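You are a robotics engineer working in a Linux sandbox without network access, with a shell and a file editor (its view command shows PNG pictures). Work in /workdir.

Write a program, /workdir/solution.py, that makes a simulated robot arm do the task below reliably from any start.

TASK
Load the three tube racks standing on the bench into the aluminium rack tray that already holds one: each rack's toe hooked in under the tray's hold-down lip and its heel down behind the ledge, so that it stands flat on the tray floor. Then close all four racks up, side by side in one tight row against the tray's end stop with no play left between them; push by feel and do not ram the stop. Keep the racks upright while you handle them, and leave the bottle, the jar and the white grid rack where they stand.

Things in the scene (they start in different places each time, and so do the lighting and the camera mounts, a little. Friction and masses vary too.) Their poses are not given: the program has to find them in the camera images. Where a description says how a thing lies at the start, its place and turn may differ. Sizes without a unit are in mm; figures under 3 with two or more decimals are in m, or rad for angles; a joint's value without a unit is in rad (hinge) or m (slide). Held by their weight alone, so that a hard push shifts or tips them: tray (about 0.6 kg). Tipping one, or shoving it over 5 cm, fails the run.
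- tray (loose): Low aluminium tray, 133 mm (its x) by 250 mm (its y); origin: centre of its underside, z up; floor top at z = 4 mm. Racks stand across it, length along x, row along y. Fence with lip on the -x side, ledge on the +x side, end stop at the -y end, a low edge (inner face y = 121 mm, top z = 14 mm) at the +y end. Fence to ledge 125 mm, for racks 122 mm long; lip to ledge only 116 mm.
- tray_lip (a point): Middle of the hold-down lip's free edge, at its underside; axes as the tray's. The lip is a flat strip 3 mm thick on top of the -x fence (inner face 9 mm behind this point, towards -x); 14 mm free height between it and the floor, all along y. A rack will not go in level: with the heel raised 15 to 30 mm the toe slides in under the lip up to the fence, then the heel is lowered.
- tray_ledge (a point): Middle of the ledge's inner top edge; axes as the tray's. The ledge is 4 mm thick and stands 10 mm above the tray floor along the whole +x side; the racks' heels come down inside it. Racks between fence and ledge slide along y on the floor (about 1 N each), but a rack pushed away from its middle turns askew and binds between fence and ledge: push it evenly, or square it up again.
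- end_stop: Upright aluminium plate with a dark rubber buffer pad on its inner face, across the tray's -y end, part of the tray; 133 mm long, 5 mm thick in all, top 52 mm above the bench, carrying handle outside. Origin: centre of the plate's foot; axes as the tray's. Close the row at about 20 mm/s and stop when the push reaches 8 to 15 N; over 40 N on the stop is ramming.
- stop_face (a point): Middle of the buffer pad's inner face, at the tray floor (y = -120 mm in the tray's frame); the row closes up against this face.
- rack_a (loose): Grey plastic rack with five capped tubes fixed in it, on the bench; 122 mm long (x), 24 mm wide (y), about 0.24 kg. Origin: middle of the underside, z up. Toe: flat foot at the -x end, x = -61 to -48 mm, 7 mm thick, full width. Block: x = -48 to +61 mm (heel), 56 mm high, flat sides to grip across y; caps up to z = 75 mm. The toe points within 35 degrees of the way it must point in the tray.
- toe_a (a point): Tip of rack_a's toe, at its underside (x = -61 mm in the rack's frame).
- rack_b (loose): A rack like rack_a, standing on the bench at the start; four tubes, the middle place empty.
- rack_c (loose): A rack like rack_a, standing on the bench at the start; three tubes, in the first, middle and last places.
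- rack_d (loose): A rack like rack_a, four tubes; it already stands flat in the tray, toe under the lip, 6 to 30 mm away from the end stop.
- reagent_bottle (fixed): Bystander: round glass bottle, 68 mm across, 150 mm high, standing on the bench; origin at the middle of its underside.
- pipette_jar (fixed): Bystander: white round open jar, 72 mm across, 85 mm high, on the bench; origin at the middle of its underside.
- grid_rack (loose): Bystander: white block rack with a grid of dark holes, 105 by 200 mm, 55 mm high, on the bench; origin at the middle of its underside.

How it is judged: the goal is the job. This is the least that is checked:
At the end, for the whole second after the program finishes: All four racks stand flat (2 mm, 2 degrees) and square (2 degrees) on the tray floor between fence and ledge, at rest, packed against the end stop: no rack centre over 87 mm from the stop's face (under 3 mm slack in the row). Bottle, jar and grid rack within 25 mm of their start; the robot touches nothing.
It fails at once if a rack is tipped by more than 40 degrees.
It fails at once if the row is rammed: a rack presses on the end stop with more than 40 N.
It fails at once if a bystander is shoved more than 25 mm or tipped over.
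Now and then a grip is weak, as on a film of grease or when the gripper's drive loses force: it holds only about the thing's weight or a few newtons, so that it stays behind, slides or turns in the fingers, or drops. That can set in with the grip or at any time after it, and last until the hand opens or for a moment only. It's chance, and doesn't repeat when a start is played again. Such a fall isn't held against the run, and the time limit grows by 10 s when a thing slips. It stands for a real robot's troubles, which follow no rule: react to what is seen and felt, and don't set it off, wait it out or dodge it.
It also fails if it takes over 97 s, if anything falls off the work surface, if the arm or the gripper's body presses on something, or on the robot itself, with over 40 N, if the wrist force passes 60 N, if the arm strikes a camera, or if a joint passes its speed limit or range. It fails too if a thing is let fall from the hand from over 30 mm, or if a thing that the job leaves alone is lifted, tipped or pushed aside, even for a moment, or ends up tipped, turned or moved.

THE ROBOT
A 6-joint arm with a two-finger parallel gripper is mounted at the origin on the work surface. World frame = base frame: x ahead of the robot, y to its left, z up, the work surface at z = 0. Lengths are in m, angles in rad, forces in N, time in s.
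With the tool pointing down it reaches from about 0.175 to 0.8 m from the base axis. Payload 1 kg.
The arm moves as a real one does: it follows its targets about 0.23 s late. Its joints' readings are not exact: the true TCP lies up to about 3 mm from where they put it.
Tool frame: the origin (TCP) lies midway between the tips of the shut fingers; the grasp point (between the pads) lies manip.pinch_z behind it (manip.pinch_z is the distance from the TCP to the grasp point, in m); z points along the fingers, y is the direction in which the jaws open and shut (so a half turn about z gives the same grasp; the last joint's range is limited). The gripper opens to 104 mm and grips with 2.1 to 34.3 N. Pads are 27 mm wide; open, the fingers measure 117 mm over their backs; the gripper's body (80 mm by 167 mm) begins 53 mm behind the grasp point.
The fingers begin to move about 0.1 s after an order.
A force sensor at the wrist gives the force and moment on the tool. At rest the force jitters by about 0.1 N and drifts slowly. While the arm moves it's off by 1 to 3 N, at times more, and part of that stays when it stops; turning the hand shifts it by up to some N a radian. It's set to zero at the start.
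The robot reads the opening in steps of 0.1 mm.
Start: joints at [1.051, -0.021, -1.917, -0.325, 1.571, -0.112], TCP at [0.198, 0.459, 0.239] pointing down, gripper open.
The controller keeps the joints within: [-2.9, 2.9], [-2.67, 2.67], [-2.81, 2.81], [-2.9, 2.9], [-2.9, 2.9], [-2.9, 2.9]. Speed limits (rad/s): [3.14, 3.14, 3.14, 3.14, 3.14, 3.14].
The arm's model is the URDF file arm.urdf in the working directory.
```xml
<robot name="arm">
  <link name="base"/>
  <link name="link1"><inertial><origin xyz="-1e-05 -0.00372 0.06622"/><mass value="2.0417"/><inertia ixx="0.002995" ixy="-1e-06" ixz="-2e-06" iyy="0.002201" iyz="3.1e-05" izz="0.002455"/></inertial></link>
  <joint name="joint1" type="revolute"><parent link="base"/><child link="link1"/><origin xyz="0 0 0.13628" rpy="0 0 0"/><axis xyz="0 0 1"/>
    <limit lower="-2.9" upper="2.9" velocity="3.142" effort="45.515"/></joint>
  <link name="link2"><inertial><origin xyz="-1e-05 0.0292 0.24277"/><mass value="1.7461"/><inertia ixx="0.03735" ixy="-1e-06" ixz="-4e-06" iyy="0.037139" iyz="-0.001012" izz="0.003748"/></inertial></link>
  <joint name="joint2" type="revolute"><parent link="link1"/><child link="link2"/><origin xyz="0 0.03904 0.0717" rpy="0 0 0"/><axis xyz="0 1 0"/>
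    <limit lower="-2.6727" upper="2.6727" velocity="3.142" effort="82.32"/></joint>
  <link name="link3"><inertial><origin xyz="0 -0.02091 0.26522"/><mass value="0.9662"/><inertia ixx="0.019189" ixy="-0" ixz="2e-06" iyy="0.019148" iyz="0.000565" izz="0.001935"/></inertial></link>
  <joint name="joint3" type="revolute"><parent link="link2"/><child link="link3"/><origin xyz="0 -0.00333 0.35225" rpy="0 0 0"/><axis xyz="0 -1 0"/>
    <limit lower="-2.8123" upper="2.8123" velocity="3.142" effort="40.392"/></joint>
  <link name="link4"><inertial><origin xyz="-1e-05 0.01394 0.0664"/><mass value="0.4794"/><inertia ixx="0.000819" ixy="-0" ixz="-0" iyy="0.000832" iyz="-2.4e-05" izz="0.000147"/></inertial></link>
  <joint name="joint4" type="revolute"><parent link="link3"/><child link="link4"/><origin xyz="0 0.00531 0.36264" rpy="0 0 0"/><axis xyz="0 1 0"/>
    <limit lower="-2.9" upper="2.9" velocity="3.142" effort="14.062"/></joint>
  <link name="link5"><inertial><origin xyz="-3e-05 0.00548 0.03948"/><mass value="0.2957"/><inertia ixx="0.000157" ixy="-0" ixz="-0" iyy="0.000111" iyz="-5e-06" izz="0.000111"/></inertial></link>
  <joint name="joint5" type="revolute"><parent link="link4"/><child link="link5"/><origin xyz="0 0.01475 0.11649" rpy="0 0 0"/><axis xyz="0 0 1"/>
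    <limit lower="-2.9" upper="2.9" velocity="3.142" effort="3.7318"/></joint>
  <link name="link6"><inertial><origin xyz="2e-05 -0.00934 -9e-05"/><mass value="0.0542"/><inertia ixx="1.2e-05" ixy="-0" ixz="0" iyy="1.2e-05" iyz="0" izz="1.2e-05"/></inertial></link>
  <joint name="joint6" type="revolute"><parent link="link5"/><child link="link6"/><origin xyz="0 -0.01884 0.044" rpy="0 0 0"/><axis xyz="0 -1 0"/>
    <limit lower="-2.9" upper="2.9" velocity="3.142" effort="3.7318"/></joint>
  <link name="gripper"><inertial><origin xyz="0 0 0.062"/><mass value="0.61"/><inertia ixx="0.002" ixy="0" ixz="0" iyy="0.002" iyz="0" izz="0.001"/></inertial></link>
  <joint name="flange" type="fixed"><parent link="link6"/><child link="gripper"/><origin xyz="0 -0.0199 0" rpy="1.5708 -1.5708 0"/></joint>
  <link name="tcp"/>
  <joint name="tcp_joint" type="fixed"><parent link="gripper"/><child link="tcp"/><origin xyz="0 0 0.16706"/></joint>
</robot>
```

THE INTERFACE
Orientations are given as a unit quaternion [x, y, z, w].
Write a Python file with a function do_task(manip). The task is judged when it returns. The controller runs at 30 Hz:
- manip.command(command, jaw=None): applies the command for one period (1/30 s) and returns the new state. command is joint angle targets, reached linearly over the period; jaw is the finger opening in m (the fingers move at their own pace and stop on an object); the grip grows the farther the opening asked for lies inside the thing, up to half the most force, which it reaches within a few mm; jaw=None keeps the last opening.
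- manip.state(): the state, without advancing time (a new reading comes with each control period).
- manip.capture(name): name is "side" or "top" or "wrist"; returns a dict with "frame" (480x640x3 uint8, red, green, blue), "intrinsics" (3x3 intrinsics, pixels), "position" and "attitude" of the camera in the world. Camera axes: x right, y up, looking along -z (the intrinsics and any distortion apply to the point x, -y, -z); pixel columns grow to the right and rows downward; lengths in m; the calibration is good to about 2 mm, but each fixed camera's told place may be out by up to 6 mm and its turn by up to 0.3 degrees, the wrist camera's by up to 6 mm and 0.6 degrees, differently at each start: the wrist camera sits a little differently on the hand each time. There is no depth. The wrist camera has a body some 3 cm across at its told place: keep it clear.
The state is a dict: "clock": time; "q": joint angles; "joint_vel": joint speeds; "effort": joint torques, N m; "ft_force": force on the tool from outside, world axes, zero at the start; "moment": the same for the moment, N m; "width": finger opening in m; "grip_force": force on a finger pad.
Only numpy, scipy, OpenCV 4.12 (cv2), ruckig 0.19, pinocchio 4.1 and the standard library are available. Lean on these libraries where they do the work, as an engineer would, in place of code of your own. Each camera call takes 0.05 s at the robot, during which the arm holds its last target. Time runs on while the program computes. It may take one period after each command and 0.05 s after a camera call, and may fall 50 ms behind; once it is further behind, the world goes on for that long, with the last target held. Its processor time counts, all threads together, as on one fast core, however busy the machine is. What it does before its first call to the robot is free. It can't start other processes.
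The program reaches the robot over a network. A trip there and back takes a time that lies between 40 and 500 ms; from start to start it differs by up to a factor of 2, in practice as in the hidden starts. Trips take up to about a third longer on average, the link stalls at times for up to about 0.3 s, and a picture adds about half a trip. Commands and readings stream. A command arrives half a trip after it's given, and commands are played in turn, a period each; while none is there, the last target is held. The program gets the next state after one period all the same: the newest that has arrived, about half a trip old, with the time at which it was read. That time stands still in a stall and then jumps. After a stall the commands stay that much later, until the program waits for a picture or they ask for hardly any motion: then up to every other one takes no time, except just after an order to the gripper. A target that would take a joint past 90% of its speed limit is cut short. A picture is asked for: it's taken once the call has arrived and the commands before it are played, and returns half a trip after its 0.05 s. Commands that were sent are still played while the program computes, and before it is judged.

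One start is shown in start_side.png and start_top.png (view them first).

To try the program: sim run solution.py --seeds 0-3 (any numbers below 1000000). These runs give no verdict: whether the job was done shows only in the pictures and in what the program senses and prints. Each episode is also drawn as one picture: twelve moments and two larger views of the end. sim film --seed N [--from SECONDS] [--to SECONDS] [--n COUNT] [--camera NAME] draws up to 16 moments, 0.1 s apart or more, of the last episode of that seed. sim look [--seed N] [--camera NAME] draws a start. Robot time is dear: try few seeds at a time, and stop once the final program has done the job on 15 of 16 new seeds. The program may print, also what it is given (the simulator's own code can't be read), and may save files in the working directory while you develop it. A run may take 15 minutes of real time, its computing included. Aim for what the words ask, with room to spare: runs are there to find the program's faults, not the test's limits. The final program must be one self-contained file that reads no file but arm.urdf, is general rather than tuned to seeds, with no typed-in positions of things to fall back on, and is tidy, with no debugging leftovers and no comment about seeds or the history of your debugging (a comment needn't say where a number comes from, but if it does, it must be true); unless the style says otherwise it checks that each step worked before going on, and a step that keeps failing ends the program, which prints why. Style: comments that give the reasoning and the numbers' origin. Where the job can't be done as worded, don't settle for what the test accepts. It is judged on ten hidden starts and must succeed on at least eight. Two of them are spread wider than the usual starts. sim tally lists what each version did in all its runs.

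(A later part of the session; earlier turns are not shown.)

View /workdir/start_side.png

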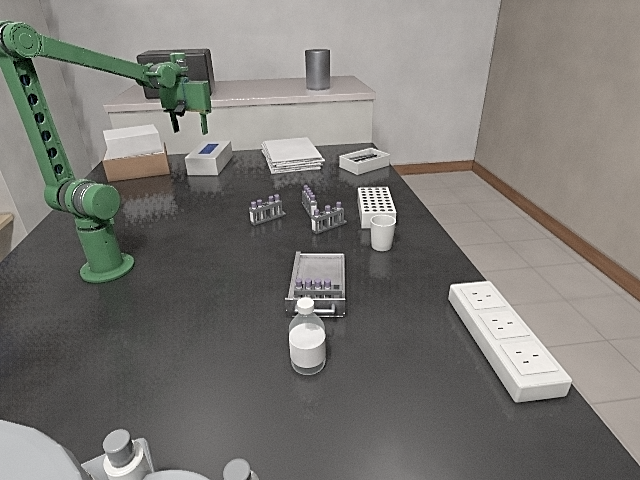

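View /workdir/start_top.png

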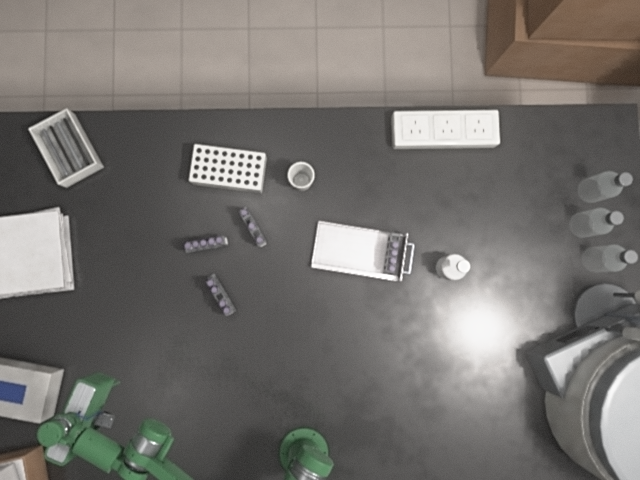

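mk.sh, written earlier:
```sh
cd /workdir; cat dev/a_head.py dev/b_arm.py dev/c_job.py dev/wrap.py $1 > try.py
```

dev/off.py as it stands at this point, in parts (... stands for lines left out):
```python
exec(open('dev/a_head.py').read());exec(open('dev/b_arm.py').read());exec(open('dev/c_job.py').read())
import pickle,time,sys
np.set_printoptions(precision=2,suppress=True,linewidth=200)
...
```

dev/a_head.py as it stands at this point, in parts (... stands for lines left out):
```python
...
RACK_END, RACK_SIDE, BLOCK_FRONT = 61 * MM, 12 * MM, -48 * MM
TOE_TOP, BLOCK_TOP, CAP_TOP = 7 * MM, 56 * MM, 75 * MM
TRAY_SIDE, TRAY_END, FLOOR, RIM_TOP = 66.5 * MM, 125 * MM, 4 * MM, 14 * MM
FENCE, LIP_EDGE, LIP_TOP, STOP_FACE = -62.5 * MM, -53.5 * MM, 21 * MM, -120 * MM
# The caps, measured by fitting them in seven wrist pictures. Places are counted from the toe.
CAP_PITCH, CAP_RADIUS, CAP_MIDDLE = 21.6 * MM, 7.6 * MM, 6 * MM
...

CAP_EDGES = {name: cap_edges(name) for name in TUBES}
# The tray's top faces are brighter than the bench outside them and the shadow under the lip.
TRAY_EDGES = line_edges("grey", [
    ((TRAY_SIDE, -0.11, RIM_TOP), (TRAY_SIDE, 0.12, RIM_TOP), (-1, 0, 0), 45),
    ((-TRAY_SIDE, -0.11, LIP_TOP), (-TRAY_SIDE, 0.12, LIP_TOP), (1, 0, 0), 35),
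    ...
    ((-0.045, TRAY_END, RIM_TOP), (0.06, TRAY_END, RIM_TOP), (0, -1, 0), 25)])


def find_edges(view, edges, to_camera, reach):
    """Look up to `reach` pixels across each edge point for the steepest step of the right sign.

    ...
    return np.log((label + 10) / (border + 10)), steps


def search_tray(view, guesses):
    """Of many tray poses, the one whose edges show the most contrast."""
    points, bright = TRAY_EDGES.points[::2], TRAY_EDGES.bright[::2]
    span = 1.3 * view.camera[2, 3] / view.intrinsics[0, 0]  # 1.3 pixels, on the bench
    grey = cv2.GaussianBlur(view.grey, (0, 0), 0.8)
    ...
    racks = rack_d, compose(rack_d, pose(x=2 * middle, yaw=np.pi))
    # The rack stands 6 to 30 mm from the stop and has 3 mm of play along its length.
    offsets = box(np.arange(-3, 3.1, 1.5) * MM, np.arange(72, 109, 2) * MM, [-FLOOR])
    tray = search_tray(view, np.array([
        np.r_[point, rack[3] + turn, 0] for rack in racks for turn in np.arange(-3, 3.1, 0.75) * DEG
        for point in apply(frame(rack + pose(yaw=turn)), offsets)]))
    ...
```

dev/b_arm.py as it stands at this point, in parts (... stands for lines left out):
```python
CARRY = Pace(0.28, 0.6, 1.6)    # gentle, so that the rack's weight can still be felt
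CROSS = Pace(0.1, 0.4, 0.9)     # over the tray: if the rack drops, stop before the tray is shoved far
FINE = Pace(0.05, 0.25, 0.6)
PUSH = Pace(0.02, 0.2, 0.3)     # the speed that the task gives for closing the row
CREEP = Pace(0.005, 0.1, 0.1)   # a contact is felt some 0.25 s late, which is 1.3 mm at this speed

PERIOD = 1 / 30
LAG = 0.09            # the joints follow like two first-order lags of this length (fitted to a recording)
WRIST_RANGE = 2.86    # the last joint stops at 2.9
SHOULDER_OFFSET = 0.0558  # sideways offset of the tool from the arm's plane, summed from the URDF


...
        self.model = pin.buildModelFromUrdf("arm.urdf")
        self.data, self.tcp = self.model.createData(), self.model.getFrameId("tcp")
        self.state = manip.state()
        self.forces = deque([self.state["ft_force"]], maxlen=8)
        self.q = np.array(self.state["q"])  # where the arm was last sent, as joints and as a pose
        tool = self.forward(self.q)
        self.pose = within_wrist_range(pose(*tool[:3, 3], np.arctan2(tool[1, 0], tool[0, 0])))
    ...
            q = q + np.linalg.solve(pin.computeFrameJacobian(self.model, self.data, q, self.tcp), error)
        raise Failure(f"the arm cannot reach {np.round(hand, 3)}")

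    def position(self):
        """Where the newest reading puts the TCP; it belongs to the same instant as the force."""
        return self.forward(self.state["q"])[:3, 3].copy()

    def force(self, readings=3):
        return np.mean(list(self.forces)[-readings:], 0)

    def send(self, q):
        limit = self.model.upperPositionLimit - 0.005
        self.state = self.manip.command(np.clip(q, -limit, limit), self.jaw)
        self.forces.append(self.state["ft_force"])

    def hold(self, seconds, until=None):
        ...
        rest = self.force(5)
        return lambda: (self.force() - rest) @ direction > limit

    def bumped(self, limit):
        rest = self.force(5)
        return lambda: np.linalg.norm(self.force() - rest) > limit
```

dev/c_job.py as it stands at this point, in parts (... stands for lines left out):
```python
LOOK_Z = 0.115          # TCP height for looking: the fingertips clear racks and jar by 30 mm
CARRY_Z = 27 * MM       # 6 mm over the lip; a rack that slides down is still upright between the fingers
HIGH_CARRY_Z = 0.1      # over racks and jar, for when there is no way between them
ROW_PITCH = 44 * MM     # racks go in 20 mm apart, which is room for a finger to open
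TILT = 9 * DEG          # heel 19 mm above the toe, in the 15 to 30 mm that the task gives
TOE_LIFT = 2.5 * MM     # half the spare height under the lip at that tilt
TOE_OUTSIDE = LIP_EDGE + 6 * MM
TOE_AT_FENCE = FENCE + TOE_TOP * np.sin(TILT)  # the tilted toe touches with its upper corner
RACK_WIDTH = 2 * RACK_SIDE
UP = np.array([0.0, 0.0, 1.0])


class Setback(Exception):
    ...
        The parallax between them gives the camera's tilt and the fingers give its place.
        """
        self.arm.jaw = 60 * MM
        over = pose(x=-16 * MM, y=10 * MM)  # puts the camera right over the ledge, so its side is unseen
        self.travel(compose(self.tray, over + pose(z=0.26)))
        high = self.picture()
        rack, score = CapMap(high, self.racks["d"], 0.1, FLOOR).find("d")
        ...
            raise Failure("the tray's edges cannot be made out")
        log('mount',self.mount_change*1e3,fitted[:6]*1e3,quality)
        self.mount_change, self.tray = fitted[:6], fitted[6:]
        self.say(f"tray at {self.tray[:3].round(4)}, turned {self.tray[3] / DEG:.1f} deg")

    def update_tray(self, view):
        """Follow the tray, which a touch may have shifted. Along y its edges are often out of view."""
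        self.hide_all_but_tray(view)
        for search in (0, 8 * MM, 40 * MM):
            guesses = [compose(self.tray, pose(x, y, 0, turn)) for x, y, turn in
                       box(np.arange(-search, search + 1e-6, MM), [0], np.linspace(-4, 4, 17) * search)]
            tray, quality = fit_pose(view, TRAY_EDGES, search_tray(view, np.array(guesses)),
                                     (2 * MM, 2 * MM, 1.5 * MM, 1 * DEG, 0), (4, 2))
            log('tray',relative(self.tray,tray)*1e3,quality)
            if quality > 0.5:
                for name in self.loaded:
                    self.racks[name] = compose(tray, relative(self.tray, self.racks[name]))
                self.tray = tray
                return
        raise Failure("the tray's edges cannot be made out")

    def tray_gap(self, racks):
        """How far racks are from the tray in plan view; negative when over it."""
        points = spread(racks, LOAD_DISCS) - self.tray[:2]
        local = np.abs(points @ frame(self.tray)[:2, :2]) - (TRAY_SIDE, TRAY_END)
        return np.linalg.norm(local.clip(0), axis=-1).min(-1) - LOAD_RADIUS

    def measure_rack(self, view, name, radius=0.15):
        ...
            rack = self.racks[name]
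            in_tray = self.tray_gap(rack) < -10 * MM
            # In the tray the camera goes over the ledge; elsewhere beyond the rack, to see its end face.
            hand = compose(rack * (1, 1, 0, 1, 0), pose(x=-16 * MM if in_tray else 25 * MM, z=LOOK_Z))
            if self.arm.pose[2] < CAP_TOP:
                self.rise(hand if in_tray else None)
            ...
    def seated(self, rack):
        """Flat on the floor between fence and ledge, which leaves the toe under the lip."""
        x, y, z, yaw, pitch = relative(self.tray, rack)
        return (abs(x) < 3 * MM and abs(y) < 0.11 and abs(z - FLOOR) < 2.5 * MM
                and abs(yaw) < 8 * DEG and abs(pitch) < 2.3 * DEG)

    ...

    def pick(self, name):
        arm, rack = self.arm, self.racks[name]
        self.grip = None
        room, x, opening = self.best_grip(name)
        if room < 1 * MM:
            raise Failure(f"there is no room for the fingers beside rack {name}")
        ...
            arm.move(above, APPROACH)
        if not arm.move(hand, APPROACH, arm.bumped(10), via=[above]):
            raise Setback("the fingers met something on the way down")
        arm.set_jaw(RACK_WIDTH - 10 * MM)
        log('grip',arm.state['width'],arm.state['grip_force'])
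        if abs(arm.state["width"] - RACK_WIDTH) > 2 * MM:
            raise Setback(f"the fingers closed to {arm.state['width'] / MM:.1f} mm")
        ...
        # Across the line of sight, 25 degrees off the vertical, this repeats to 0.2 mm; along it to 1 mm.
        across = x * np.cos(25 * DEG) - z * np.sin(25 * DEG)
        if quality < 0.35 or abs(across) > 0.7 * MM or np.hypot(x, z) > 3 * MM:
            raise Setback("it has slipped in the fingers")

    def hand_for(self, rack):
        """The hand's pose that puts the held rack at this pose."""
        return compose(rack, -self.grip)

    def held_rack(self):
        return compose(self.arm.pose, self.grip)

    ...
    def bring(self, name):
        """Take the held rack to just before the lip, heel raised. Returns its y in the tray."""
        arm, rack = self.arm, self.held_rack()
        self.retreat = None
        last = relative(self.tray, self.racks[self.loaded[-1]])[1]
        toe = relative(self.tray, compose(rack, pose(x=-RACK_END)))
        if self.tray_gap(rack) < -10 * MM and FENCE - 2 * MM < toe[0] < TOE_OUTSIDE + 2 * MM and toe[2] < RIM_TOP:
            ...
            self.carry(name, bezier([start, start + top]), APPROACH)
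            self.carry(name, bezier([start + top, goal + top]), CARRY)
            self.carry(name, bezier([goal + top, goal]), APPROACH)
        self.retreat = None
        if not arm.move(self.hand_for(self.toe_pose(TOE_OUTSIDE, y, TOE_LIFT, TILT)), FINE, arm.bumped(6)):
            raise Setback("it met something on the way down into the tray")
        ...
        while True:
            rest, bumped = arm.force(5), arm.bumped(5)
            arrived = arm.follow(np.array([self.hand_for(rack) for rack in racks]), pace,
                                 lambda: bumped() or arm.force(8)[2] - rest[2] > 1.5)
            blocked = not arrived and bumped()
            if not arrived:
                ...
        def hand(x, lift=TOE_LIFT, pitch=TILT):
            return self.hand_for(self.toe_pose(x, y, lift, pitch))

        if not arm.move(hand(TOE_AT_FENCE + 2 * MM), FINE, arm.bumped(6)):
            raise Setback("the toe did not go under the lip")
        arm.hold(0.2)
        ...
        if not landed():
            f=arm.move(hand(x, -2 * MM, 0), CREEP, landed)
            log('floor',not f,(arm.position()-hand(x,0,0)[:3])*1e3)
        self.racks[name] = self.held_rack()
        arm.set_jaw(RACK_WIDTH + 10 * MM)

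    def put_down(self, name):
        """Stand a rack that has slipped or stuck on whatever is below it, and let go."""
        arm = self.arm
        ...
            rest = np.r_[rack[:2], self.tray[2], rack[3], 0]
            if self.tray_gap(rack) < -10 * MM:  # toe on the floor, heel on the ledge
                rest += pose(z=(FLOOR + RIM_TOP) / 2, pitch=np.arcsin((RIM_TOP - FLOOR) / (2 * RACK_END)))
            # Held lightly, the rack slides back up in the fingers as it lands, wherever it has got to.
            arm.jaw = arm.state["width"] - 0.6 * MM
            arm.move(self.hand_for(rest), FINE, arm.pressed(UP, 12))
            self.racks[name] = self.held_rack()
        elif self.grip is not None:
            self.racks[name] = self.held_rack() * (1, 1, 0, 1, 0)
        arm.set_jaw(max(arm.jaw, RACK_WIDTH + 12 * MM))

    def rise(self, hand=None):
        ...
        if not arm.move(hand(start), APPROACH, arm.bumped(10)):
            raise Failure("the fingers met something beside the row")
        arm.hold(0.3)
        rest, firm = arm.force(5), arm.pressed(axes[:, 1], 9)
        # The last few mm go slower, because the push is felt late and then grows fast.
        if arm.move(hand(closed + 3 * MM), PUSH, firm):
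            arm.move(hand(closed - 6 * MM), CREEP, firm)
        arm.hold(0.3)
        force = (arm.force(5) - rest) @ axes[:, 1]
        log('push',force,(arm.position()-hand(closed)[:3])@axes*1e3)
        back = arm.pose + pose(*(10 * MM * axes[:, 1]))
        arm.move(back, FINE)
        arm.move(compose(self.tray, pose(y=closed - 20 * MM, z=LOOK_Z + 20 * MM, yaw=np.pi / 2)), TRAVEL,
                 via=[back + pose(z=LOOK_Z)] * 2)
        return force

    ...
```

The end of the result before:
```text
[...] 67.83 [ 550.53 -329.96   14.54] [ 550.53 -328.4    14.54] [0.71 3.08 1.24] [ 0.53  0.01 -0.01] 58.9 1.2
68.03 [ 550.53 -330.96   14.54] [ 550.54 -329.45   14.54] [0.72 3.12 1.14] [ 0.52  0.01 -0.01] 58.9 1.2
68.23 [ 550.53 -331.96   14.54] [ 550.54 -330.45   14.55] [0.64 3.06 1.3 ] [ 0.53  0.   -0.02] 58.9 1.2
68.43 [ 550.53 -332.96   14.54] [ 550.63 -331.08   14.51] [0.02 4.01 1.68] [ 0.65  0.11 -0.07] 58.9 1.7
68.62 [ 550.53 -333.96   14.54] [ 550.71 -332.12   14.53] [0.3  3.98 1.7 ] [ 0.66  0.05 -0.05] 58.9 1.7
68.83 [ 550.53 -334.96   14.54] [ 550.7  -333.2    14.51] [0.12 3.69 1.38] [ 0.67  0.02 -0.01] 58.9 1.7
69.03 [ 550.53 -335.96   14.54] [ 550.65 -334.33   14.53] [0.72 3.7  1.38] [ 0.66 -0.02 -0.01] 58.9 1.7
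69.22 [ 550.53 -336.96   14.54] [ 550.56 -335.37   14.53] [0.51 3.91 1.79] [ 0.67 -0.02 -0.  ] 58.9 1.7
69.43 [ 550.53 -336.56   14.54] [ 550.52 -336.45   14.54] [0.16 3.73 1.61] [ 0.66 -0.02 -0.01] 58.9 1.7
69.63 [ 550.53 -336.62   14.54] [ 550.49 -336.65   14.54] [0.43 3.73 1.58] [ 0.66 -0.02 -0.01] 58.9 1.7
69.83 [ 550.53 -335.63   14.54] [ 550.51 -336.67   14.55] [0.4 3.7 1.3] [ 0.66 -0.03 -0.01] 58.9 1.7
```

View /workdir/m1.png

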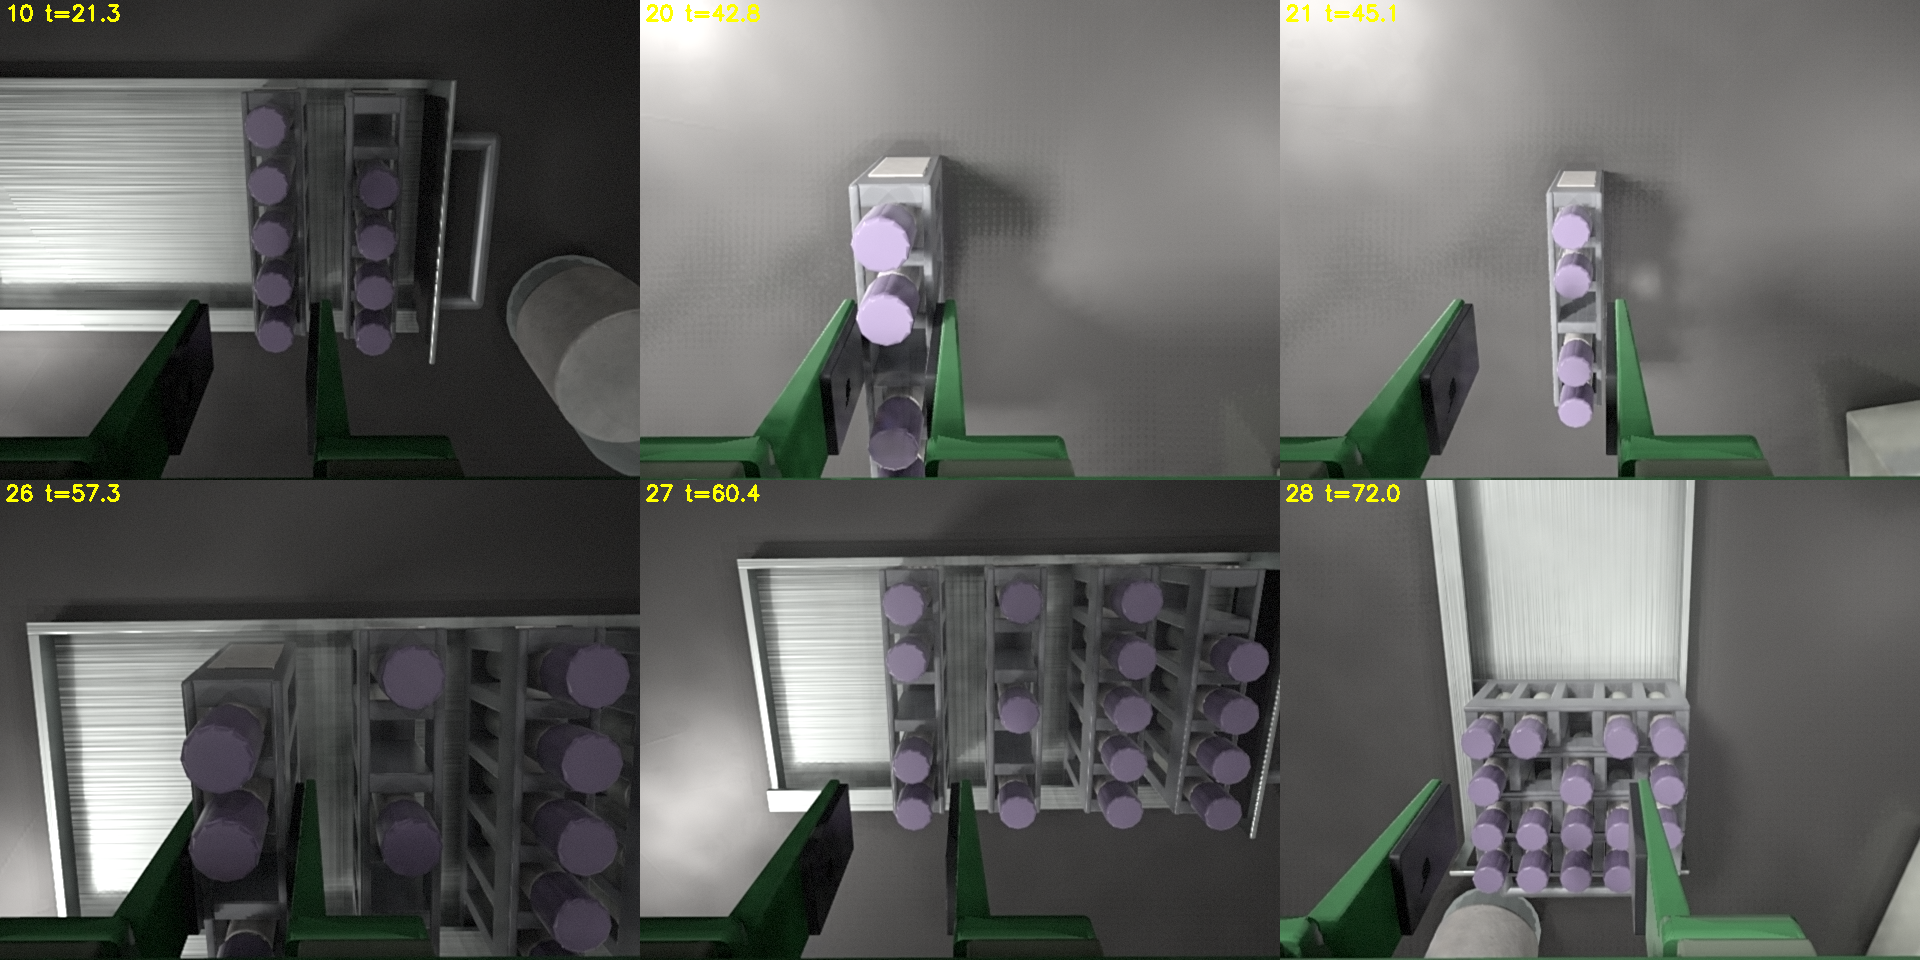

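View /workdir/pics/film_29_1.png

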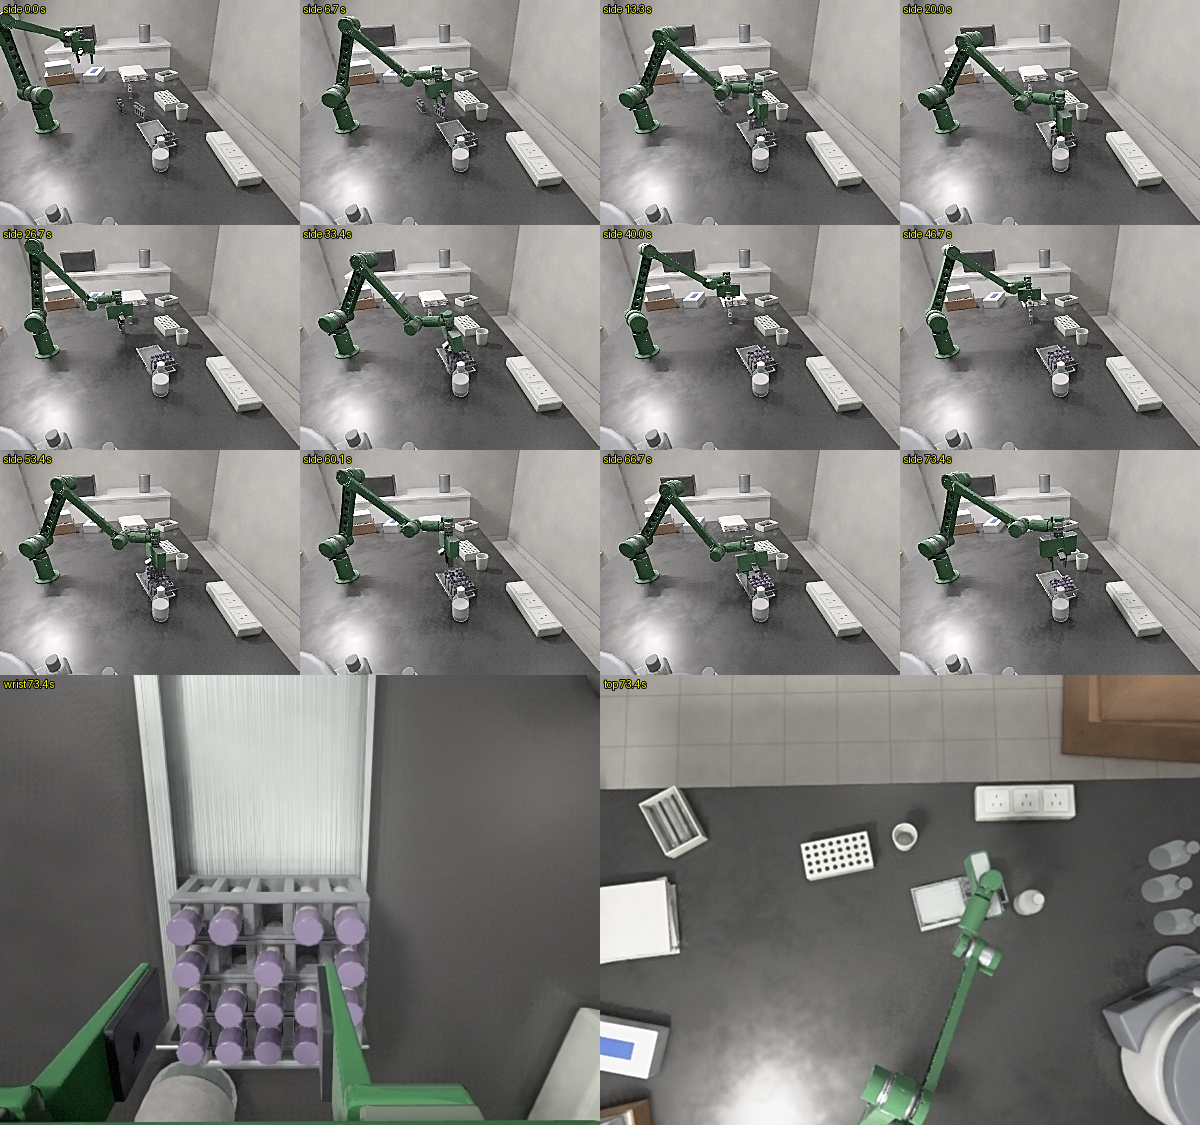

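```bash
cd /workdir; python3 - <<'E'
def sub(f,pairs):
    s=open(f).read()
    for a,b in pairs:
        if isinstance(a,tuple):
            i=s.index(a[0]);j=s.index(a[1],i) if a[1] else len(s);s=s[:i]+b+s[j:]
        else:
            assert a in s,a;s=s.replace(a,b)
    open(f,'w').write(s)
open('dev/sub.py','w').write('''def sub(f,pairs):
    s=open(f).read()
    for a,b in pairs:
        if isinstance(a,tuple):
            i=s.index(a[0]);j=s.index(a[1],i) if a[1] else len(s);s=s[:i]+b+s[j:]
        else:
            assert a in s,a;s=s.replace(a,b)
    open(f,'w').write(s)
''')
sub('dev/a_head.py',[
(("TRAY_EDGES = line_edges","def find_edges"),'''TRAY_SIDES = [((TRAY_SIDE, -0.11, RIM_TOP), (TRAY_SIDE, 0.12, RIM_TOP), (-1, 0, 0), 45),
              ((-TRAY_SIDE, -0.11, LIP_TOP), (-TRAY_SIDE, 0.12, LIP_TOP), (1, 0, 0), 35),
              ((LIP_EDGE, -0.11, LIP_TOP), (LIP_EDGE, 0.11, LIP_TOP), (-1, 0, 0), 25)]
TRAY_LOW_END = [((-0.045, TRAY_END, RIM_TOP), (0.06, TRAY_END, RIM_TOP), (0, -1, 0), 24),
                ((-0.045, LOW_EDGE, RIM_TOP), (0.055, LOW_EDGE, RIM_TOP), (0, 1, 0), 20)]
SIDE_EDGES, END_EDGES = line_edges("grey", TRAY_SIDES), line_edges("grey", TRAY_LOW_END)
TRAY_EDGES = line_edges("grey", TRAY_SIDES + TRAY_LOW_END)


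'''),
("FENCE, LIP_EDGE, LIP_TOP, STOP_FACE = -62.5 * MM, -53.5 * MM, 21 * MM, -120 * MM","FENCE, LIP_EDGE, LIP_TOP = -62.5 * MM, -53.5 * MM, 21 * MM\nSTOP_FACE, LOW_EDGE = -120 * MM, 121 * MM"),
("def search_tray(view, guesses):","def search_tray(view, edges, guesses):"),
("TRAY_EDGES.points[::2], TRAY_EDGES.bright[::2]","edges.points[::2], edges.bright[::2]"),
("search_tray(view, np.array([","search_tray(view, TRAY_EDGES, np.array(["),
])
sub('dev/b_arm.py',[
('''        self.forces = deque([self.state["ft_force"]], maxlen=8)
''','''        self.wrenches = deque([np.r_[self.state["ft_force"], self.state["moment"]]], maxlen=8)
'''),
(("    def position(self)","    def send("),'''    def position(self):
        return self.forward(self.state["q"])[:3, 3].copy()

    def force(self, readings=3):
        return np.mean(list(self.wrenches)[-readings:], 0)[:3]

    def side_force(self, readings=2):
        """A level force near the fingertips, from its moment, which is far less noisy than the force."""
        return np.cross(UP, np.mean(list(self.wrenches)[-readings:], 0)[3:]) / SENSOR_LEVER

'''),
('''self.forces.append(self.state["ft_force"])''','''self.wrenches.append(np.r_[self.state["ft_force"], self.state["moment"]])'''),
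('''    def bumped(self''','''    def pressed_sideways(self, direction, limit):
        rest = self.side_force(5)
        return lambda: (self.side_force() - rest) @ direction > limit

    def bumped(self'''),
("SHOULDER_OFFSET = 0.0558","SENSOR_LEVER = 0.17   # from the flange, where the wrist's moment is taken, to the fingertips\nUP = np.array([0.0, 0.0, 1.0])\nSHOULDER_OFFSET = 0.0558"),
("PUSH = Pace(","LANDING = Pace(0.012, 0.2, 0.3)  # the arm gives about 1 mm to 3 N, so this overshoots by some 10 N\nPUSH = Pace("),
])
sub('dev/c_job.py',[
("UP = np.array([0.0, 0.0, 1.0])\n","WEAK_GRIP = 13.0        # N; a sound grip reads 17\n"),
("ROW_PITCH = 44 * MM     # racks go in 20 mm apart","ROW_PITCH = 41 * MM     # racks go in 17 mm apart"),
('''        self.say(f"tray at''','''        views[1].camera = views[1].tool @ remount(self.told_mount, self.mount_change)
        views[1].hidden[:] = 0
        self.racks["d"] = self.measure_rack(views[1], "d")
        if self.racks["d"] is None or not self.seated(self.racks["d"]):
            raise Failure("the rack in the tray is not where the tray says it should be")
        log('d',self.describe(self.racks['d']))
        self.say(f"tray at'''),
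(("    def update_tray","    def tray_gap"),'''    def update_tray(self, view):
        """Follow the tray, which slides at a touch. Its y shows only when its low end is in view."""
        hidden = view.hidden.copy()
        self.hide_all_but_tray(view)
        for search in (5 * MM, 30 * MM):
            steps = np.arange(-search, search + 1e-6, 0.5 * MM)
            tray = search_tray(view, SIDE_EDGES, np.array([
                compose(self.tray, pose(x=x, yaw=turn)) for x in steps[::2] for turn in 6 * steps[::2]]))
            if view.shows(view.project(apply(frame(tray), END_EDGES.points))).mean() > 0.6:
                tray = search_tray(view, END_EDGES, np.array([
                    compose(tray, pose(y=y)) for y in np.arange(-25, 10, 0.5) * MM]))
            tray, quality = fit_pose(view, TRAY_EDGES, tray, (2 * MM, 2 * MM, 1.5 * MM, 1 * DEG, 0), (4, 2))
            log('tray',relative(self.tray,tray)*1e3,quality)
            if quality > 0.6:
                for name in self.loaded:
                    self.racks[name] = compose(tray, relative(self.tray, self.racks[name]))
                self.tray, view.hidden = tray, hidden
                return
        raise Failure("the tray's edges cannot be made out")

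'''),
("abs(z - FLOOR) < 2.5 * MM","-5 * MM < z - FLOOR < 2.5 * MM"),
('''        arm.set_jaw(RACK_WIDTH - 10 * MM)
''','''        arm.set_jaw(RACK_WIDTH - 10 * MM)
'''),
('''        self.grip = None
        room''','''        self.grip, self.retreat, self.empty_weight = None, None, arm.force(5)[2]
        room'''),
('''        self.retreat = None
        last =''','''        last ='''),
('''            raise Setback("it has slipped in the fingers")
''','''            raise Setback("it has slipped in the fingers")
        if self.grip_is_weak():
            raise Setback("the grip has gone weak")

    def grip_is_weak(self):
        return self.arm.state["grip_force"] < WEAK_GRIP
'''),
("lambda: bumped() or arm.force(8)[2] - rest[2] > 1.5)","lambda: bumped() or self.grip_is_weak() or arm.force(8)[2] - rest[2] > 1.5)"),
(("        if not arm.move(hand(TOE_AT_FENCE + 2","    def put_down"),'''        if not arm.move(hand(TOE_AT_FENCE + 2.5 * MM), FINE, arm.bumped(6)):
            raise Setback("the toe did not go under the lip")
        arm.hold(0.3)
        # The tray slides at about 2 N, so the touch must be light. Vision puts the fence within 1.5 mm.
        felt = not arm.move(hand(TOE_AT_FENCE - 2 * MM), CREEP, touch := arm.pressed_sideways(axes[:, 0], 0.7))
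        fence = TOE_AT_FENCE + (arm.pose - hand(TOE_AT_FENCE))[:3] @ axes[:, 0]
        self.check_grip(name)
        log('fence',felt,touch(),(fence-TOE_AT_FENCE)*1e3)
        # Level, the toe's tip is then 1.4 mm from the fence and the heel 1.6 mm from the ledge.
        x = fence + 0.3 * MM
        if not arm.move(hand(x, 1 * MM, 0), FINE, arm.pressed(UP, 5)) and arm.pose[4] > 1.5 * DEG:
            raise Setback("the heel did not come down inside the ledge")
        f=arm.move(hand(x, -2 * MM, 0), CREEP, self.rack_is_borne)
        log('floor',not f,(arm.position()-hand(x,0,0)[:3])*1e3)
        self.racks[name] = self.held_rack()
        if self.loaded == ["d"]:
            self.nudge_first_rack()
        arm.set_jaw(RACK_WIDTH + 10 * MM)

    def rack_is_borne(self):
        """Whether the hand feels next to nothing of the rack's weight."""
        return self.arm.force()[2] > self.empty_weight - 0.3

    def nudge_first_rack(self):
        """Open the hand slowly, so that a finger's back slides the first rack up to the stop.

        Four racks sliding at once take nearly as much force as moves the whole tray; with this one
        home, the last push never has more than three to move.
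        """
        arm = self.arm
        back = FINGER_TIP + FINGER_TAPER * (BLOCK_TOP - GRIP_Z) / 2
        widest = 2 * (relative(self.tray, arm.pose)[1] - STOP_FACE - RACK_WIDTH - back)
        arm.set_jaw(RACK_WIDTH + 8 * MM)
        blocked = arm.bumped(6)
        for arm.jaw in np.arange(arm.jaw, min(widest, 0.104), 2 * PUSH.speed * PERIOD):
            arm.hold(PERIOD)
            if blocked():
                break
        arm.hold(0.3, blocked)
        log('nudge',widest,arm.state['width'],arm.force())
        self.racks["d"] = compose(self.tray, pose(y=STOP_FACE + RACK_SIDE, z=FLOOR))

'''),
(("            # Held lightly","            self.racks[name] = self.held_rack()\n        elif"),'''            # It may have slid down any distance, so feel for its landing.
            if not self.rack_is_borne():
                arm.move(self.hand_for(rest), LANDING, lambda: arm.force()[2] > self.empty_weight + 1)
'''),
('''        elif self.grip is not None:
            self.racks[name] = self.held_rack() * (1, 1, 0, 1, 0)
''','''        elif self.grip is not None:
            self.racks[name] = self.held_rack() * (1, 1, 0, 1, 0)
'''),
(("        rest, firm = arm.force(5)","        force = (arm"),'''        rest, firm = arm.force(5), arm.pressed(axes[:, 1], 8)
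        # The last few mm go slower, because the push is felt late. A loose tray may slide before the
        # push reaches 8 N, so it also ends 3 mm after the row must have met the stop.
        if arm.move(hand(closed + 1.5 * MM), PUSH, firm):
            arm.move(hand(closed - 3 * MM), CREEP, firm)
        arm.hold(0.3)
'''),
("pose(y=closed - 20 * MM, z=LOOK_Z + 20 * MM, yaw=np.pi / 2)), TRAVEL,\n                 via=[back + pose(z=LOOK_Z)] * 2)","OVER_TRAY + pose(z=0.14)), TRAVEL, via=[back + pose(z=0.14)] * 3)"),
('''        over = pose(x=-16 * MM, y=10 * MM)  # puts the camera right over the ledge, so its side is unseen
''',''),("over + pose(z=0.26)","OVER_TRAY + pose(z=0.26)"),
("WEAK_GRIP =","OVER_TRAY = pose(-16 * MM, 10 * MM)  # puts the camera right over the ledge, whose side is then unseen\nWEAK_GRIP ="),
("pose(x=-16 * MM if in_tray","pose(x=OVER_TRAY[0] if in_tray"),
])
E
sh dev/mk.sh; sim run try.py --seeds 2-4
```

```text
seed 2: ran (77.98 s, 0.68 s of it while the program computed)
  peaks (forces smoothed over 0.04 s; joint_speed as a share of its limit): {'wrist_N': 5.85, 'joint_speed': 0.64}
  printed:
          . 3.8 #3 mount [-0.97 -3.91 -2.28 -2.52 -2.39 -6.4 ] [-0.71 -3.87 -1.93 -1.07 -4.69 -8.24] 0.96
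          . 3.8 #3 rack d 0.837 1.0 [ 429.02 -322.4     4.02 6069.61    1.87]
          . 3.8 #3 d -0.3 mm off centre, 35.3 mm from the stop, -1.5 mm off the floor, turned -0.6, tilted +0.1 deg
      3.8 s  tray at [ 0.45 -0.24  0.  ], turned -11.7 deg
          . 6.0 #4 rack c 0.849 1.0 [ 579.91   78.05    0.98 2681.43    0.  ]
          . 6.0 #4 toe 0.124 [0.03 0.04 0.02]
          . 8.4 #5 rack c 0.946 1.0 [ 569.2    83.99   -0.73 5824.95    0.  ]
          . 8.4 #5 toe 0.007 [1.06 0.97 0.7 ]
          . 10.9 #6 rack c 0.845 1.0 [ 579.89   78.07    1.   8965.04    0.  ]
          . 10.9 #6 toe 0.153 [0.04 0.03 0.02]
          . 13.1 #6 grip 0.024 17.147
          . 13.2 #7 inhand [ 1.36 -0.24  0.    0.    0.  ] 0.857
          . 14.2 #8 check [ 0.05  0.08 -0.1   0.    0.  ] 0.816 17.146 [ 0.32  0.16 -2.01]
          . 16.8 #9 check [ 0.03  0.17 -0.21  0.    0.  ] 0.769 17.146 [-0.38 -0.64 -2.46]
          . 19.7 #10 check [ 0.02  0.11 -0.12  0.    0.  ] 0.854 17.146 [-0.28 -0.75 -2.44]
          . 22.8 #11 check [ 0.1   0.15 -0.06  0.    0.  ] 0.925 17.145 [ 0.42 -0.92 -2.24]
          . 22.8 #11 fence True True -0.441
          . 24.4 #11 floor True [ 0.55 -0.54  0.05]
          . 26.6 #11 nudge 0.091 0.09 [-0.07  0.28  0.1 ]
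          . 27.8 #12 rack c 0.93 1.0 [ 437.28 -282.53    4.08 -199.34    4.29]
          . 27.8 #12 tray [-1.51  0.   -0.49 -2.84  0.  ] 0.838
     27.8 s  rack c stands in the tray: +1.4 mm off centre, 76.0 mm from the stop, -0.9 mm off the floor, turned +0.4, tilted +0.2 deg
          . 30.0 #13 rack a 0.93 1.0 [ 573.76  185.15    0.99 2948.2     0.  ]
          . 30.0 #13 toe -0.079 [0.94 0.75 1.21]
          . 32.5 #14 rack a 0.977 1.0 [ 562.34  187.92   -0.1  6091.36    0.  ]
          . 32.5 #14 toe 0.414 [0.03 0.06 0.03]
          . 34.8 #14 grip 0.024 17.149
          . 34.9 #15 inhand [-0.1   0.32  0.    0.    0.  ] 0.804
          . 36.0 #16 check [-0.56  0.14 -0.56  0.    0.  ] 0.754 17.15 [-0.14 -0.19 -2.86]
          . 38.0 #17 check [-0.49  0.13 -0.45  0.    0.  ] 0.845 17.15 [-0.51 -0.42 -2.54]
          . 40.6 #18 check [-0.31  0.06 -0.16  0.    0.  ] 0.842 17.15 [-0.42 -0.18 -3.07]
          . 43.8 #19 check [ 0.14 -0.16  0.79  0.    0.  ] 0.875 17.15 [ 0.71 -0.42 -2.77]
          . 43.8 #19 fence True True -1.755
          . 45.7 #19 floor True [ 0.47 -0.66 -0.29]
          . 47.1 #20 rack a 0.933 1.0 [ 443.3  -242.32    3.29 -204.47  -10.21]
          . 47.1 #20 tray [ 0.08 -0.51  0.3  -0.47  0.  ] 0.939
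     47.1 s  rack a stands in the tray: -1.1 mm off centre, 117.1 mm from the stop, -2.0 mm off the floor, turned +0.1, tilted -0.6 deg
          . 49.2 #21 rack b 0.874 1.0 [ 620.53  336.72    1.41 2543.8     0.  ]
          . 49.2 #21 toe 0.242 [0.04 0.06 0.02]
          . 51.2 #21 grip 0.024 17.149
          . 51.3 #22 inhand [ 0.93 -0.18  0.    0.    0.  ] 1.0
          . 52.4 #23 check [ 0.02 -0.02 -0.04  0.    0.  ] 1.0 17.149 [-0.24  0.27 -2.67]
          . 55.4 #24 check [0.12 0.16 0.14 0.   0.  ] 0.955 17.149 [-0.29 -0.22 -2.68]
          . 57.5 #25 check [-0.2   0.26 -0.39  0.    0.  ] 0.955 17.149 [-0.15 -0.23 -2.63]
          . 60.4 #26 check [-0.03  0.21 -0.03  0.    0.  ] 0.955 17.149 [ 0.55 -0.62 -2.89]
          . 60.4 #26 fence True True -0.108
          . 62.1 #26 floor True [ 0.63 -0.3   0.11]
          . 63.5 #27 rack b 0.944 1.0 [ 451.56 -202.44    3.41 -200.48   -7.86]
          . 63.5 #27 tray [-1.12  0.03  0.35  6.46  0.  ] 0.959
     63.5 s  rack b stands in the tray: +0.2 mm off centre, 157.8 mm from the stop, -2.2 mm off the floor, turned +0.0, tilted -0.5 deg
          . 72.1 #27 push 3.633 [ 0.09 -2.85 -0.04]
          . 76.4 #28 tray [-0.04 -2.59 -0.16 -0.46  0.  ] 0.893
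          . 76.4 #28 rack d 0.798 1.0 [ 422.   -347.82    4.25 -199.08    5.97]
     76.4 s  rack d: +0.3 mm off centre, 12.1 mm from the stop, -1.2 mm off the floor, turned +0.1, tilted +0.3 deg
          . 76.4 #28 rack c 0.818 1.0 [ 428.77 -324.31    4.77 -192.31   15.86]
     76.4 s  rack c: +2.2 mm off centre, 36.5 mm from the stop, -0.7 mm off the floor, turned +0.5, tilted +0.9 deg
          . 76.4 #28 rack a 0.818 1.0 [ 431.79 -300.55    4.38 -196.52    5.47]
     76.4 s  rack a: +0.4 mm off centre, 60.4 mm from the stop, -1.1 mm off the floor, turned +0.3, tilted +0.3 deg
          . 76.4 #28 rack b 0.809 1.0 [ 438.36 -277.36    4.1  -194.76   15.16]
     76.4 s  rack b: +2.2 mm off centre, 84.4 mm from the stop, -1.4 mm off the floor, turned +0.4, tilted +0.9 deg
     76.4 s  done: the row is closed, last pushed with 3.6 N
    REC 4948
seed 3: ran (77.93 s, 0.74 s of it while the program computed)
  peaks (forces smoothed over 0.04 s; joint_speed as a share of its limit): {'wrist_N': 5.57, 'joint_speed': 0.64}
  printed:
          . 3.8 #3 mount [-0.9   0.25  2.25  0.53  3.63  1.21] [-0.79  0.42  1.89  2.73  2.5  -1.15] 0.992
          . 3.8 #3 rack d 0.953 1.0 [ 572.16 -165.17    4.38   34.83    2.41]
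          . 3.8 #3 d -1.0 mm off centre, 28.3 mm from the stop, -1.7 mm off the floor, turned -0.3, tilted +0.1 deg
      3.8 s  tray at [ 0.57 -0.07  0.  ], turned 2.3 deg
          . 6.1 #4 rack a 0.796 1.0 [ 602.58  162.55    1.57 2817.62    0.  ]
          . 6.1 #4 toe -0.208 [1.16 0.72 1.26]
          . 8.6 #5 rack a 0.814 0.943 [ 592.07  166.64    0.39 5958.48    0.  ]
          . 8.6 #5 toe 0.229 [0.05 0.05 0.04]
          . 10.8 #5 grip 0.024 17.15
          . 10.8 #6 inhand [-0.29  0.3   0.    0.    0.  ] 0.836
          . 12.0 #7 check [-0.2  -0.    0.07  0.    0.  ] 0.849 17.15 [ 0.36 -0.16 -3.15]
          . 13.4 #8 check [-0.21  0.05 -0.08  0.    0.  ] 0.759 17.15 [-0.22 -0.62 -3.36]
          . 16.5 #9 check [-0.41  0.1  -0.4   0.    0.  ] 0.741 17.15 [-0.12 -0.6  -3.27]
          . 19.9 #10 check [-0.37  0.   -0.05  0.    0.  ] 0.815 17.15 [ 1.01 -0.49 -3.11]
          . 19.9 #10 fence True True -1.999
          . 21.7 #10 floor True [ 0.47 -0.43 -0.38]
          . 23.5 #10 nudge 0.077 0.076 [0.31 0.39 0.2 ]
          . 25.1 #11 rack a 0.918 0.982 [ 570.59 -124.53    4.11   41.16   -6.82]
          . 25.1 #11 tray [ 0.04 -0.   -0.17 -0.78  0.  ] 0.985
     25.1 s  rack a stands in the tray: -0.9 mm off centre, 69.0 mm from the stop, -1.8 mm off the floor, turned +0.1, tilted -0.4 deg
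          . 26.8 #12 rack c 0.915 1.0 [ 433.99  259.9     0.87 1842.38    0.  ]
          . 26.8 #12 toe -0.006 [0.51 0.59 1.25]
          . 29.3 #13 rack c 0.871 1.0 [ 431.34  271.48   -0.15 4983.97    0.  ]
          . 29.3 #13 toe 0.465 [0.04 0.1  0.03]
          . 31.5 #13 grip 0.024 17.132
          . 31.6 #14 inhand [ 0.09 -0.    0.    0.    0.  ] 0.906
          . 32.8 #15 check [-0.09  0.04 -0.15  0.    0.  ] 0.969 17.13 [ 0.32 -0.35 -2.26]
          . 34.9 #16 check [-0.23  0.29 -0.69  0.    0.  ] 0.742 17.13 [ 0.25 -0.43 -2.77]
          . 37.6 #17 check [ 0.23 -0.05  0.25  0.    0.  ] 0.667 17.13 [ 0.4  -0.25 -2.8 ]
          . 41.0 #18 check [0.1  0.01 0.07 0.   0.  ] 0.788 17.129 [ 1.04 -0.3  -2.96]
          . 41.0 #18 fence True True -1.951
          . 42.9 #18 floor False [ 0.09 -0.12 -1.59]
          . 44.4 #19 rack c 0.852 1.0 [569.06 -83.58   4.63  38.89   6.12]
          . 44.4 #19 tray [-1.94  0.31 -0.1   0.    0.  ] 0.991
     44.4 s  rack c stands in the tray: +1.1 mm off centre, 109.6 mm from the stop, -1.2 mm off the floor, turned -0.0, tilted +0.4 deg
          . 46.3 #20 rack b 0.879 0.988 [ 490.64  360.89    0.35 1614.13    0.  ]
          . 46.3 #20 toe 0.0 [0.52 0.62 1.59]
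          . 48.8 #21 rack b 0.838 1.0 [ 490.75  372.61    0.69 4754.01   -0.  ]
          . 48.8 #21 toe 0.448 [0.09 0.04 0.03]
          . 51.0 #21 grip 0.024 17.137
          . 51.0 #22 inhand [ 0.33 -0.14  0.    0.    0.  ] 0.955
          . 52.2 #23 check [0.07 0.03 0.11 0.   0.  ] 0.955 17.136 [-0.21 -0.27 -1.87]
          . 54.6 #24 check [0.1  0.08 0.22 0.   0.  ] 0.909 17.136 [ 0.   -0.47 -2.21]
          . 56.9 #25 check [ 0.38 -0.04  0.6   0.    0.  ] 0.886 17.136 [ 0.13 -0.42 -2.24]
          . 60.2 #26 check [0.01 0.05 0.15 0.   0.  ] 0.864 17.135 [ 1.38 -0.18 -2.46]
          . 60.2 #26 fence True True -1.755
          . 62.1 #26 floor True [ 0.45 -0.14 -0.87]
          . 63.5 #27 rack b 0.864 0.977 [564.87 -42.76   4.31  40.58  -1.32]
          . 63.5 #27 tray [-2.    0.28  0.06  8.06  0.  ] 1.0
     63.5 s  rack b stands in the tray: +0.8 mm off centre, 150.3 mm from the stop, -1.6 mm off the floor, turned -0.4, tilted -0.1 deg
          . 71.8 #27 push 3.745 [ 0.04 -2.94 -0.05]
          . 76.1 #28 tray [ 0.1  -2.63  0.09 -0.38  0.  ] 1.0
          . 76.1 #28 rack d 0.954 1.0 [ 570.2  -183.65    4.68   48.96    4.98]
     76.1 s  rack d: -0.6 mm off centre, 11.9 mm from the stop, -1.3 mm off the floor, turned +0.1, tilted +0.3 deg
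          . 76.1 #28 rack a 0.958 1.0 [ 569.18 -159.56    4.42   48.43   -1.32]
     76.1 s  rack a: -0.5 mm off centre, 36.0 mm from the stop, -1.6 mm off the floor, turned +0.1, tilted -0.1 deg
          . 76.1 #28 rack c 0.904 1.0 [ 569.42 -135.29    4.66   51.78    6.11]
     76.1 s  rack c: +0.9 mm off centre, 60.3 mm from the stop, -1.4 mm off the floor, turned +0.3, tilted +0.4 deg
          . 76.1 #28 rack b 0.809 0.987 [ 567.95 -111.37    4.04   50.73    0.79]
     76.1 s  rack b: +0.5 mm off centre, 84.2 mm from the stop, -2.0 mm off the floor, turned +0.2, tilted +0.0 deg
     76.1 s  done: the row is closed, last pushed with 3.7 N
    REC 6366
seed 4: ran (77.3 s, 0.72 s of it while the program computed)
  peaks (forces smoothed over 0.04 s; joint_speed as a share of its limit): {'wrist_N': 5.54, 'joint_speed': 0.64}
  printed:
          . 3.8 #3 mount [-0.2   2.7  -4.2   0.31  0.69  6.34] [ 0.15  2.85 -4.9   1.4  -1.82  4.2 ] 0.997
          . 3.8 #3 rack d 0.851 1.0 [ 521.52 -147.28    4.42 6067.81    2.09]
          . 3.8 #3 d -0.3 mm off centre, 26.7 mm from the stop, -1.9 mm off the floor, turned -0.2, tilted +0.1 deg
      3.8 s  tray at [ 0.54 -0.06  0.  ], turned -12.1 deg
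          . 6.0 #4 rack b 0.832 1.0 [ 661.41  111.92    1.84 1904.66   -0.  ]
          . 6.0 #4 toe 0.476 [0.04 0.07 0.02]
          . 8.2 #4 grip 0.024 17.145
          . 8.3 #5 inhand [ 1.08 -0.17  0.    0.    0.  ] 0.884
          . 9.4 #6 check [0.05 0.02 0.05 0.   0.  ] 0.884 17.144 [ 0.67 -0.21 -2.42]
          . 11.9 #7 check [0.11 0.05 0.11 0.   0.  ] 0.889 17.144 [ 0.02  0.39 -2.73]
          . 15.3 #8 check [ 0.13 -0.06  0.24  0.    0.  ] 0.864 17.144 [ 0.29  0.58 -3.17]
          . 18.4 #9 check [-0.01 -0.03  0.09  0.    0.  ] 0.932 17.144 [ 1.46  0.1  -3.46]
          . 18.4 #9 fence True True -0.274
          . 20.2 #9 floor True [ 0.49  0.02 -0.24]
          . 21.9 #9 nudge 0.074 0.073 [0.3  1.71 0.62]
          . 23.5 #10 rack b 0.655 1.0 [ 529.29 -106.65    4.06 -208.11   -8.54]
          . 23.5 #10 tray [-1.08  0.   -0.23 -5.86  0.  ] 0.886
     23.5 s  rack b stands in the tray: +0.1 mm off centre, 68.1 mm from the stop, -2.0 mm off the floor, turned +0.5, tilted -0.5 deg
          . 25.0 #11 rack a 0.855 1.0 [ 499.79  186.66    0.93 1006.61    0.  ]
          . 25.0 #11 toe 0.028 [0.69 0.57 0.63]
          . 27.5 #12 rack a 0.756 0.991 [ 506.25  195.69    1.07 4147.29    0.  ]
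          . 27.5 #12 toe 0.444 [0.04 0.03 0.03]
          . 29.7 #12 grip 0.024 17.135
          . 29.8 #13 inhand [ 0.58 -0.26  0.    0.    0.  ] 0.837
          . 30.9 #14 check [-0.09  0.06 -0.14  0.    0.  ] 0.917 17.133 [ 0.87  0.56 -1.51]
          . 33.2 #15 check [-0.35  0.07 -0.34  0.    0.  ] 0.673 17.133 [ 0.49  0.7  -2.27]
          . 36.0 #16 check [-0.42  0.01 -0.52  0.    0.  ] 0.868 17.133 [ 0.5  -0.43 -2.34]
          . 39.3 #17 check [-0.56  0.05 -0.52  0.    0.  ] 0.808 17.133 [ 1.33  0.58 -2.65]
          . 39.3 #17 fence True True -1.108
          . 41.3 #17 floor True [ 0.61 -0.12 -0.53]
          . 42.8 #18 rack a 0.714 1.0 [ 536.06  -65.97    3.93 -213.93  -12.22]
          . 42.8 #18 tray [-1.9  -0.05  0.14  0.98  0.  ] 0.929
     42.8 s  rack a stands in the tray: -0.1 mm off centre, 109.3 mm from the stop, -2.3 mm off the floor, turned +0.1, tilted -0.7 deg
          . 44.6 #19 rack c 0.689 1.0 [533.16 406.95   0.6  433.11   0.  ]
          . 44.6 #19 toe 0.03 [0.76 0.55 0.49]
          . 47.1 #20 rack c 0.922 1.0 [ 543.87  411.32    1.61 3572.35    0.  ]
          . 47.1 #20 toe 0.417 [0.04 0.02 0.02]
          . 49.2 #20 grip 0.024 17.124
          . 49.3 #21 inhand [ 3.27 -0.27  0.    0.    0.  ] 0.971
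          . 50.5 #22 check [-0.03  0.02 -0.08  0.    0.  ] 1.0 17.134 [ 1.09  0.28 -2.58]
          . 53.8 #23 check [-0.67  0.27 -1.31  0.    0.  ] 0.579 17.134 [ 0.22  0.43 -2.8 ]
          . 56.3 #24 check [-0.78  0.22 -1.62  0.    0.  ] 0.676 17.134 [ 0.43  0.51 -2.59]
          . 59.4 #25 check [-1.06  0.38 -2.16  0.    0.  ] 0.737 17.134 [ 1.41  0.55 -2.7 ]
          . 59.4 #25 fence True True -0.774
          . 61.2 #25 floor True [ 0.53 -0.05 -0.21]
          . 62.7 #26 rack c 0.69 1.0 [ 544.05  -25.54    4.4  -214.56    0.19]
          . 62.7 #26 tray [-1.55  0.24  0.03  7.51  0.  ] 0.971
     62.7 s  rack c stands in the tray: +0.8 mm off centre, 150.3 mm from the stop, -1.9 mm off the floor, turned -0.3, tilted +0.0 deg
          . 71.0 #26 push 3.229 [ 0.01 -2.88 -0.03]
          . 75.5 #27 tray [ 0.06 -2.56  0.   -0.53  0.  ] 0.983
          . 75.5 #27 rack d 0.846 1.0 [ 513.06 -163.45    3.98 -212.06   -2.64]
     75.5 s  rack d: -1.0 mm off centre, 11.5 mm from the stop, -2.3 mm off the floor, turned -0.2, tilted -0.2 deg
          . 75.5 #27 rack b 0.788 1.0 [ 519.05 -140.      3.94 -209.87   -7.62]
     75.5 s  rack b: -0.0 mm off centre, 35.7 mm from the stop, -2.3 mm off the floor, turned -0.0, tilted -0.4 deg
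          . 75.5 #27 rack a 0.793 1.0 [ 524.98 -116.44    4.42 -207.85    0.83]
     75.5 s  rack a: +0.9 mm off centre, 60.0 mm from the stop, -1.8 mm off the floor, turned +0.1, tilted +0.0 deg
          . 75.5 #27 rack c 0.684 1.0 [ 530.28  -92.9     4.39 -206.45    8.52]
     75.5 s  rack c: +1.2 mm off centre, 84.1 mm from the stop, -1.9 mm off the floor, turned +0.1, tilted +0.5 deg
     75.5 s  done: the row is closed, last pushed with 3.2 N
    REC 1427
seed 2 drawn, picture: /workdir/pics/film_32_2.png
seed 3 drawn, picture: /workdir/pics/film_32_3.png
seed 4 drawn, picture: /workdir/pics/film_32_4.png
3 run
```

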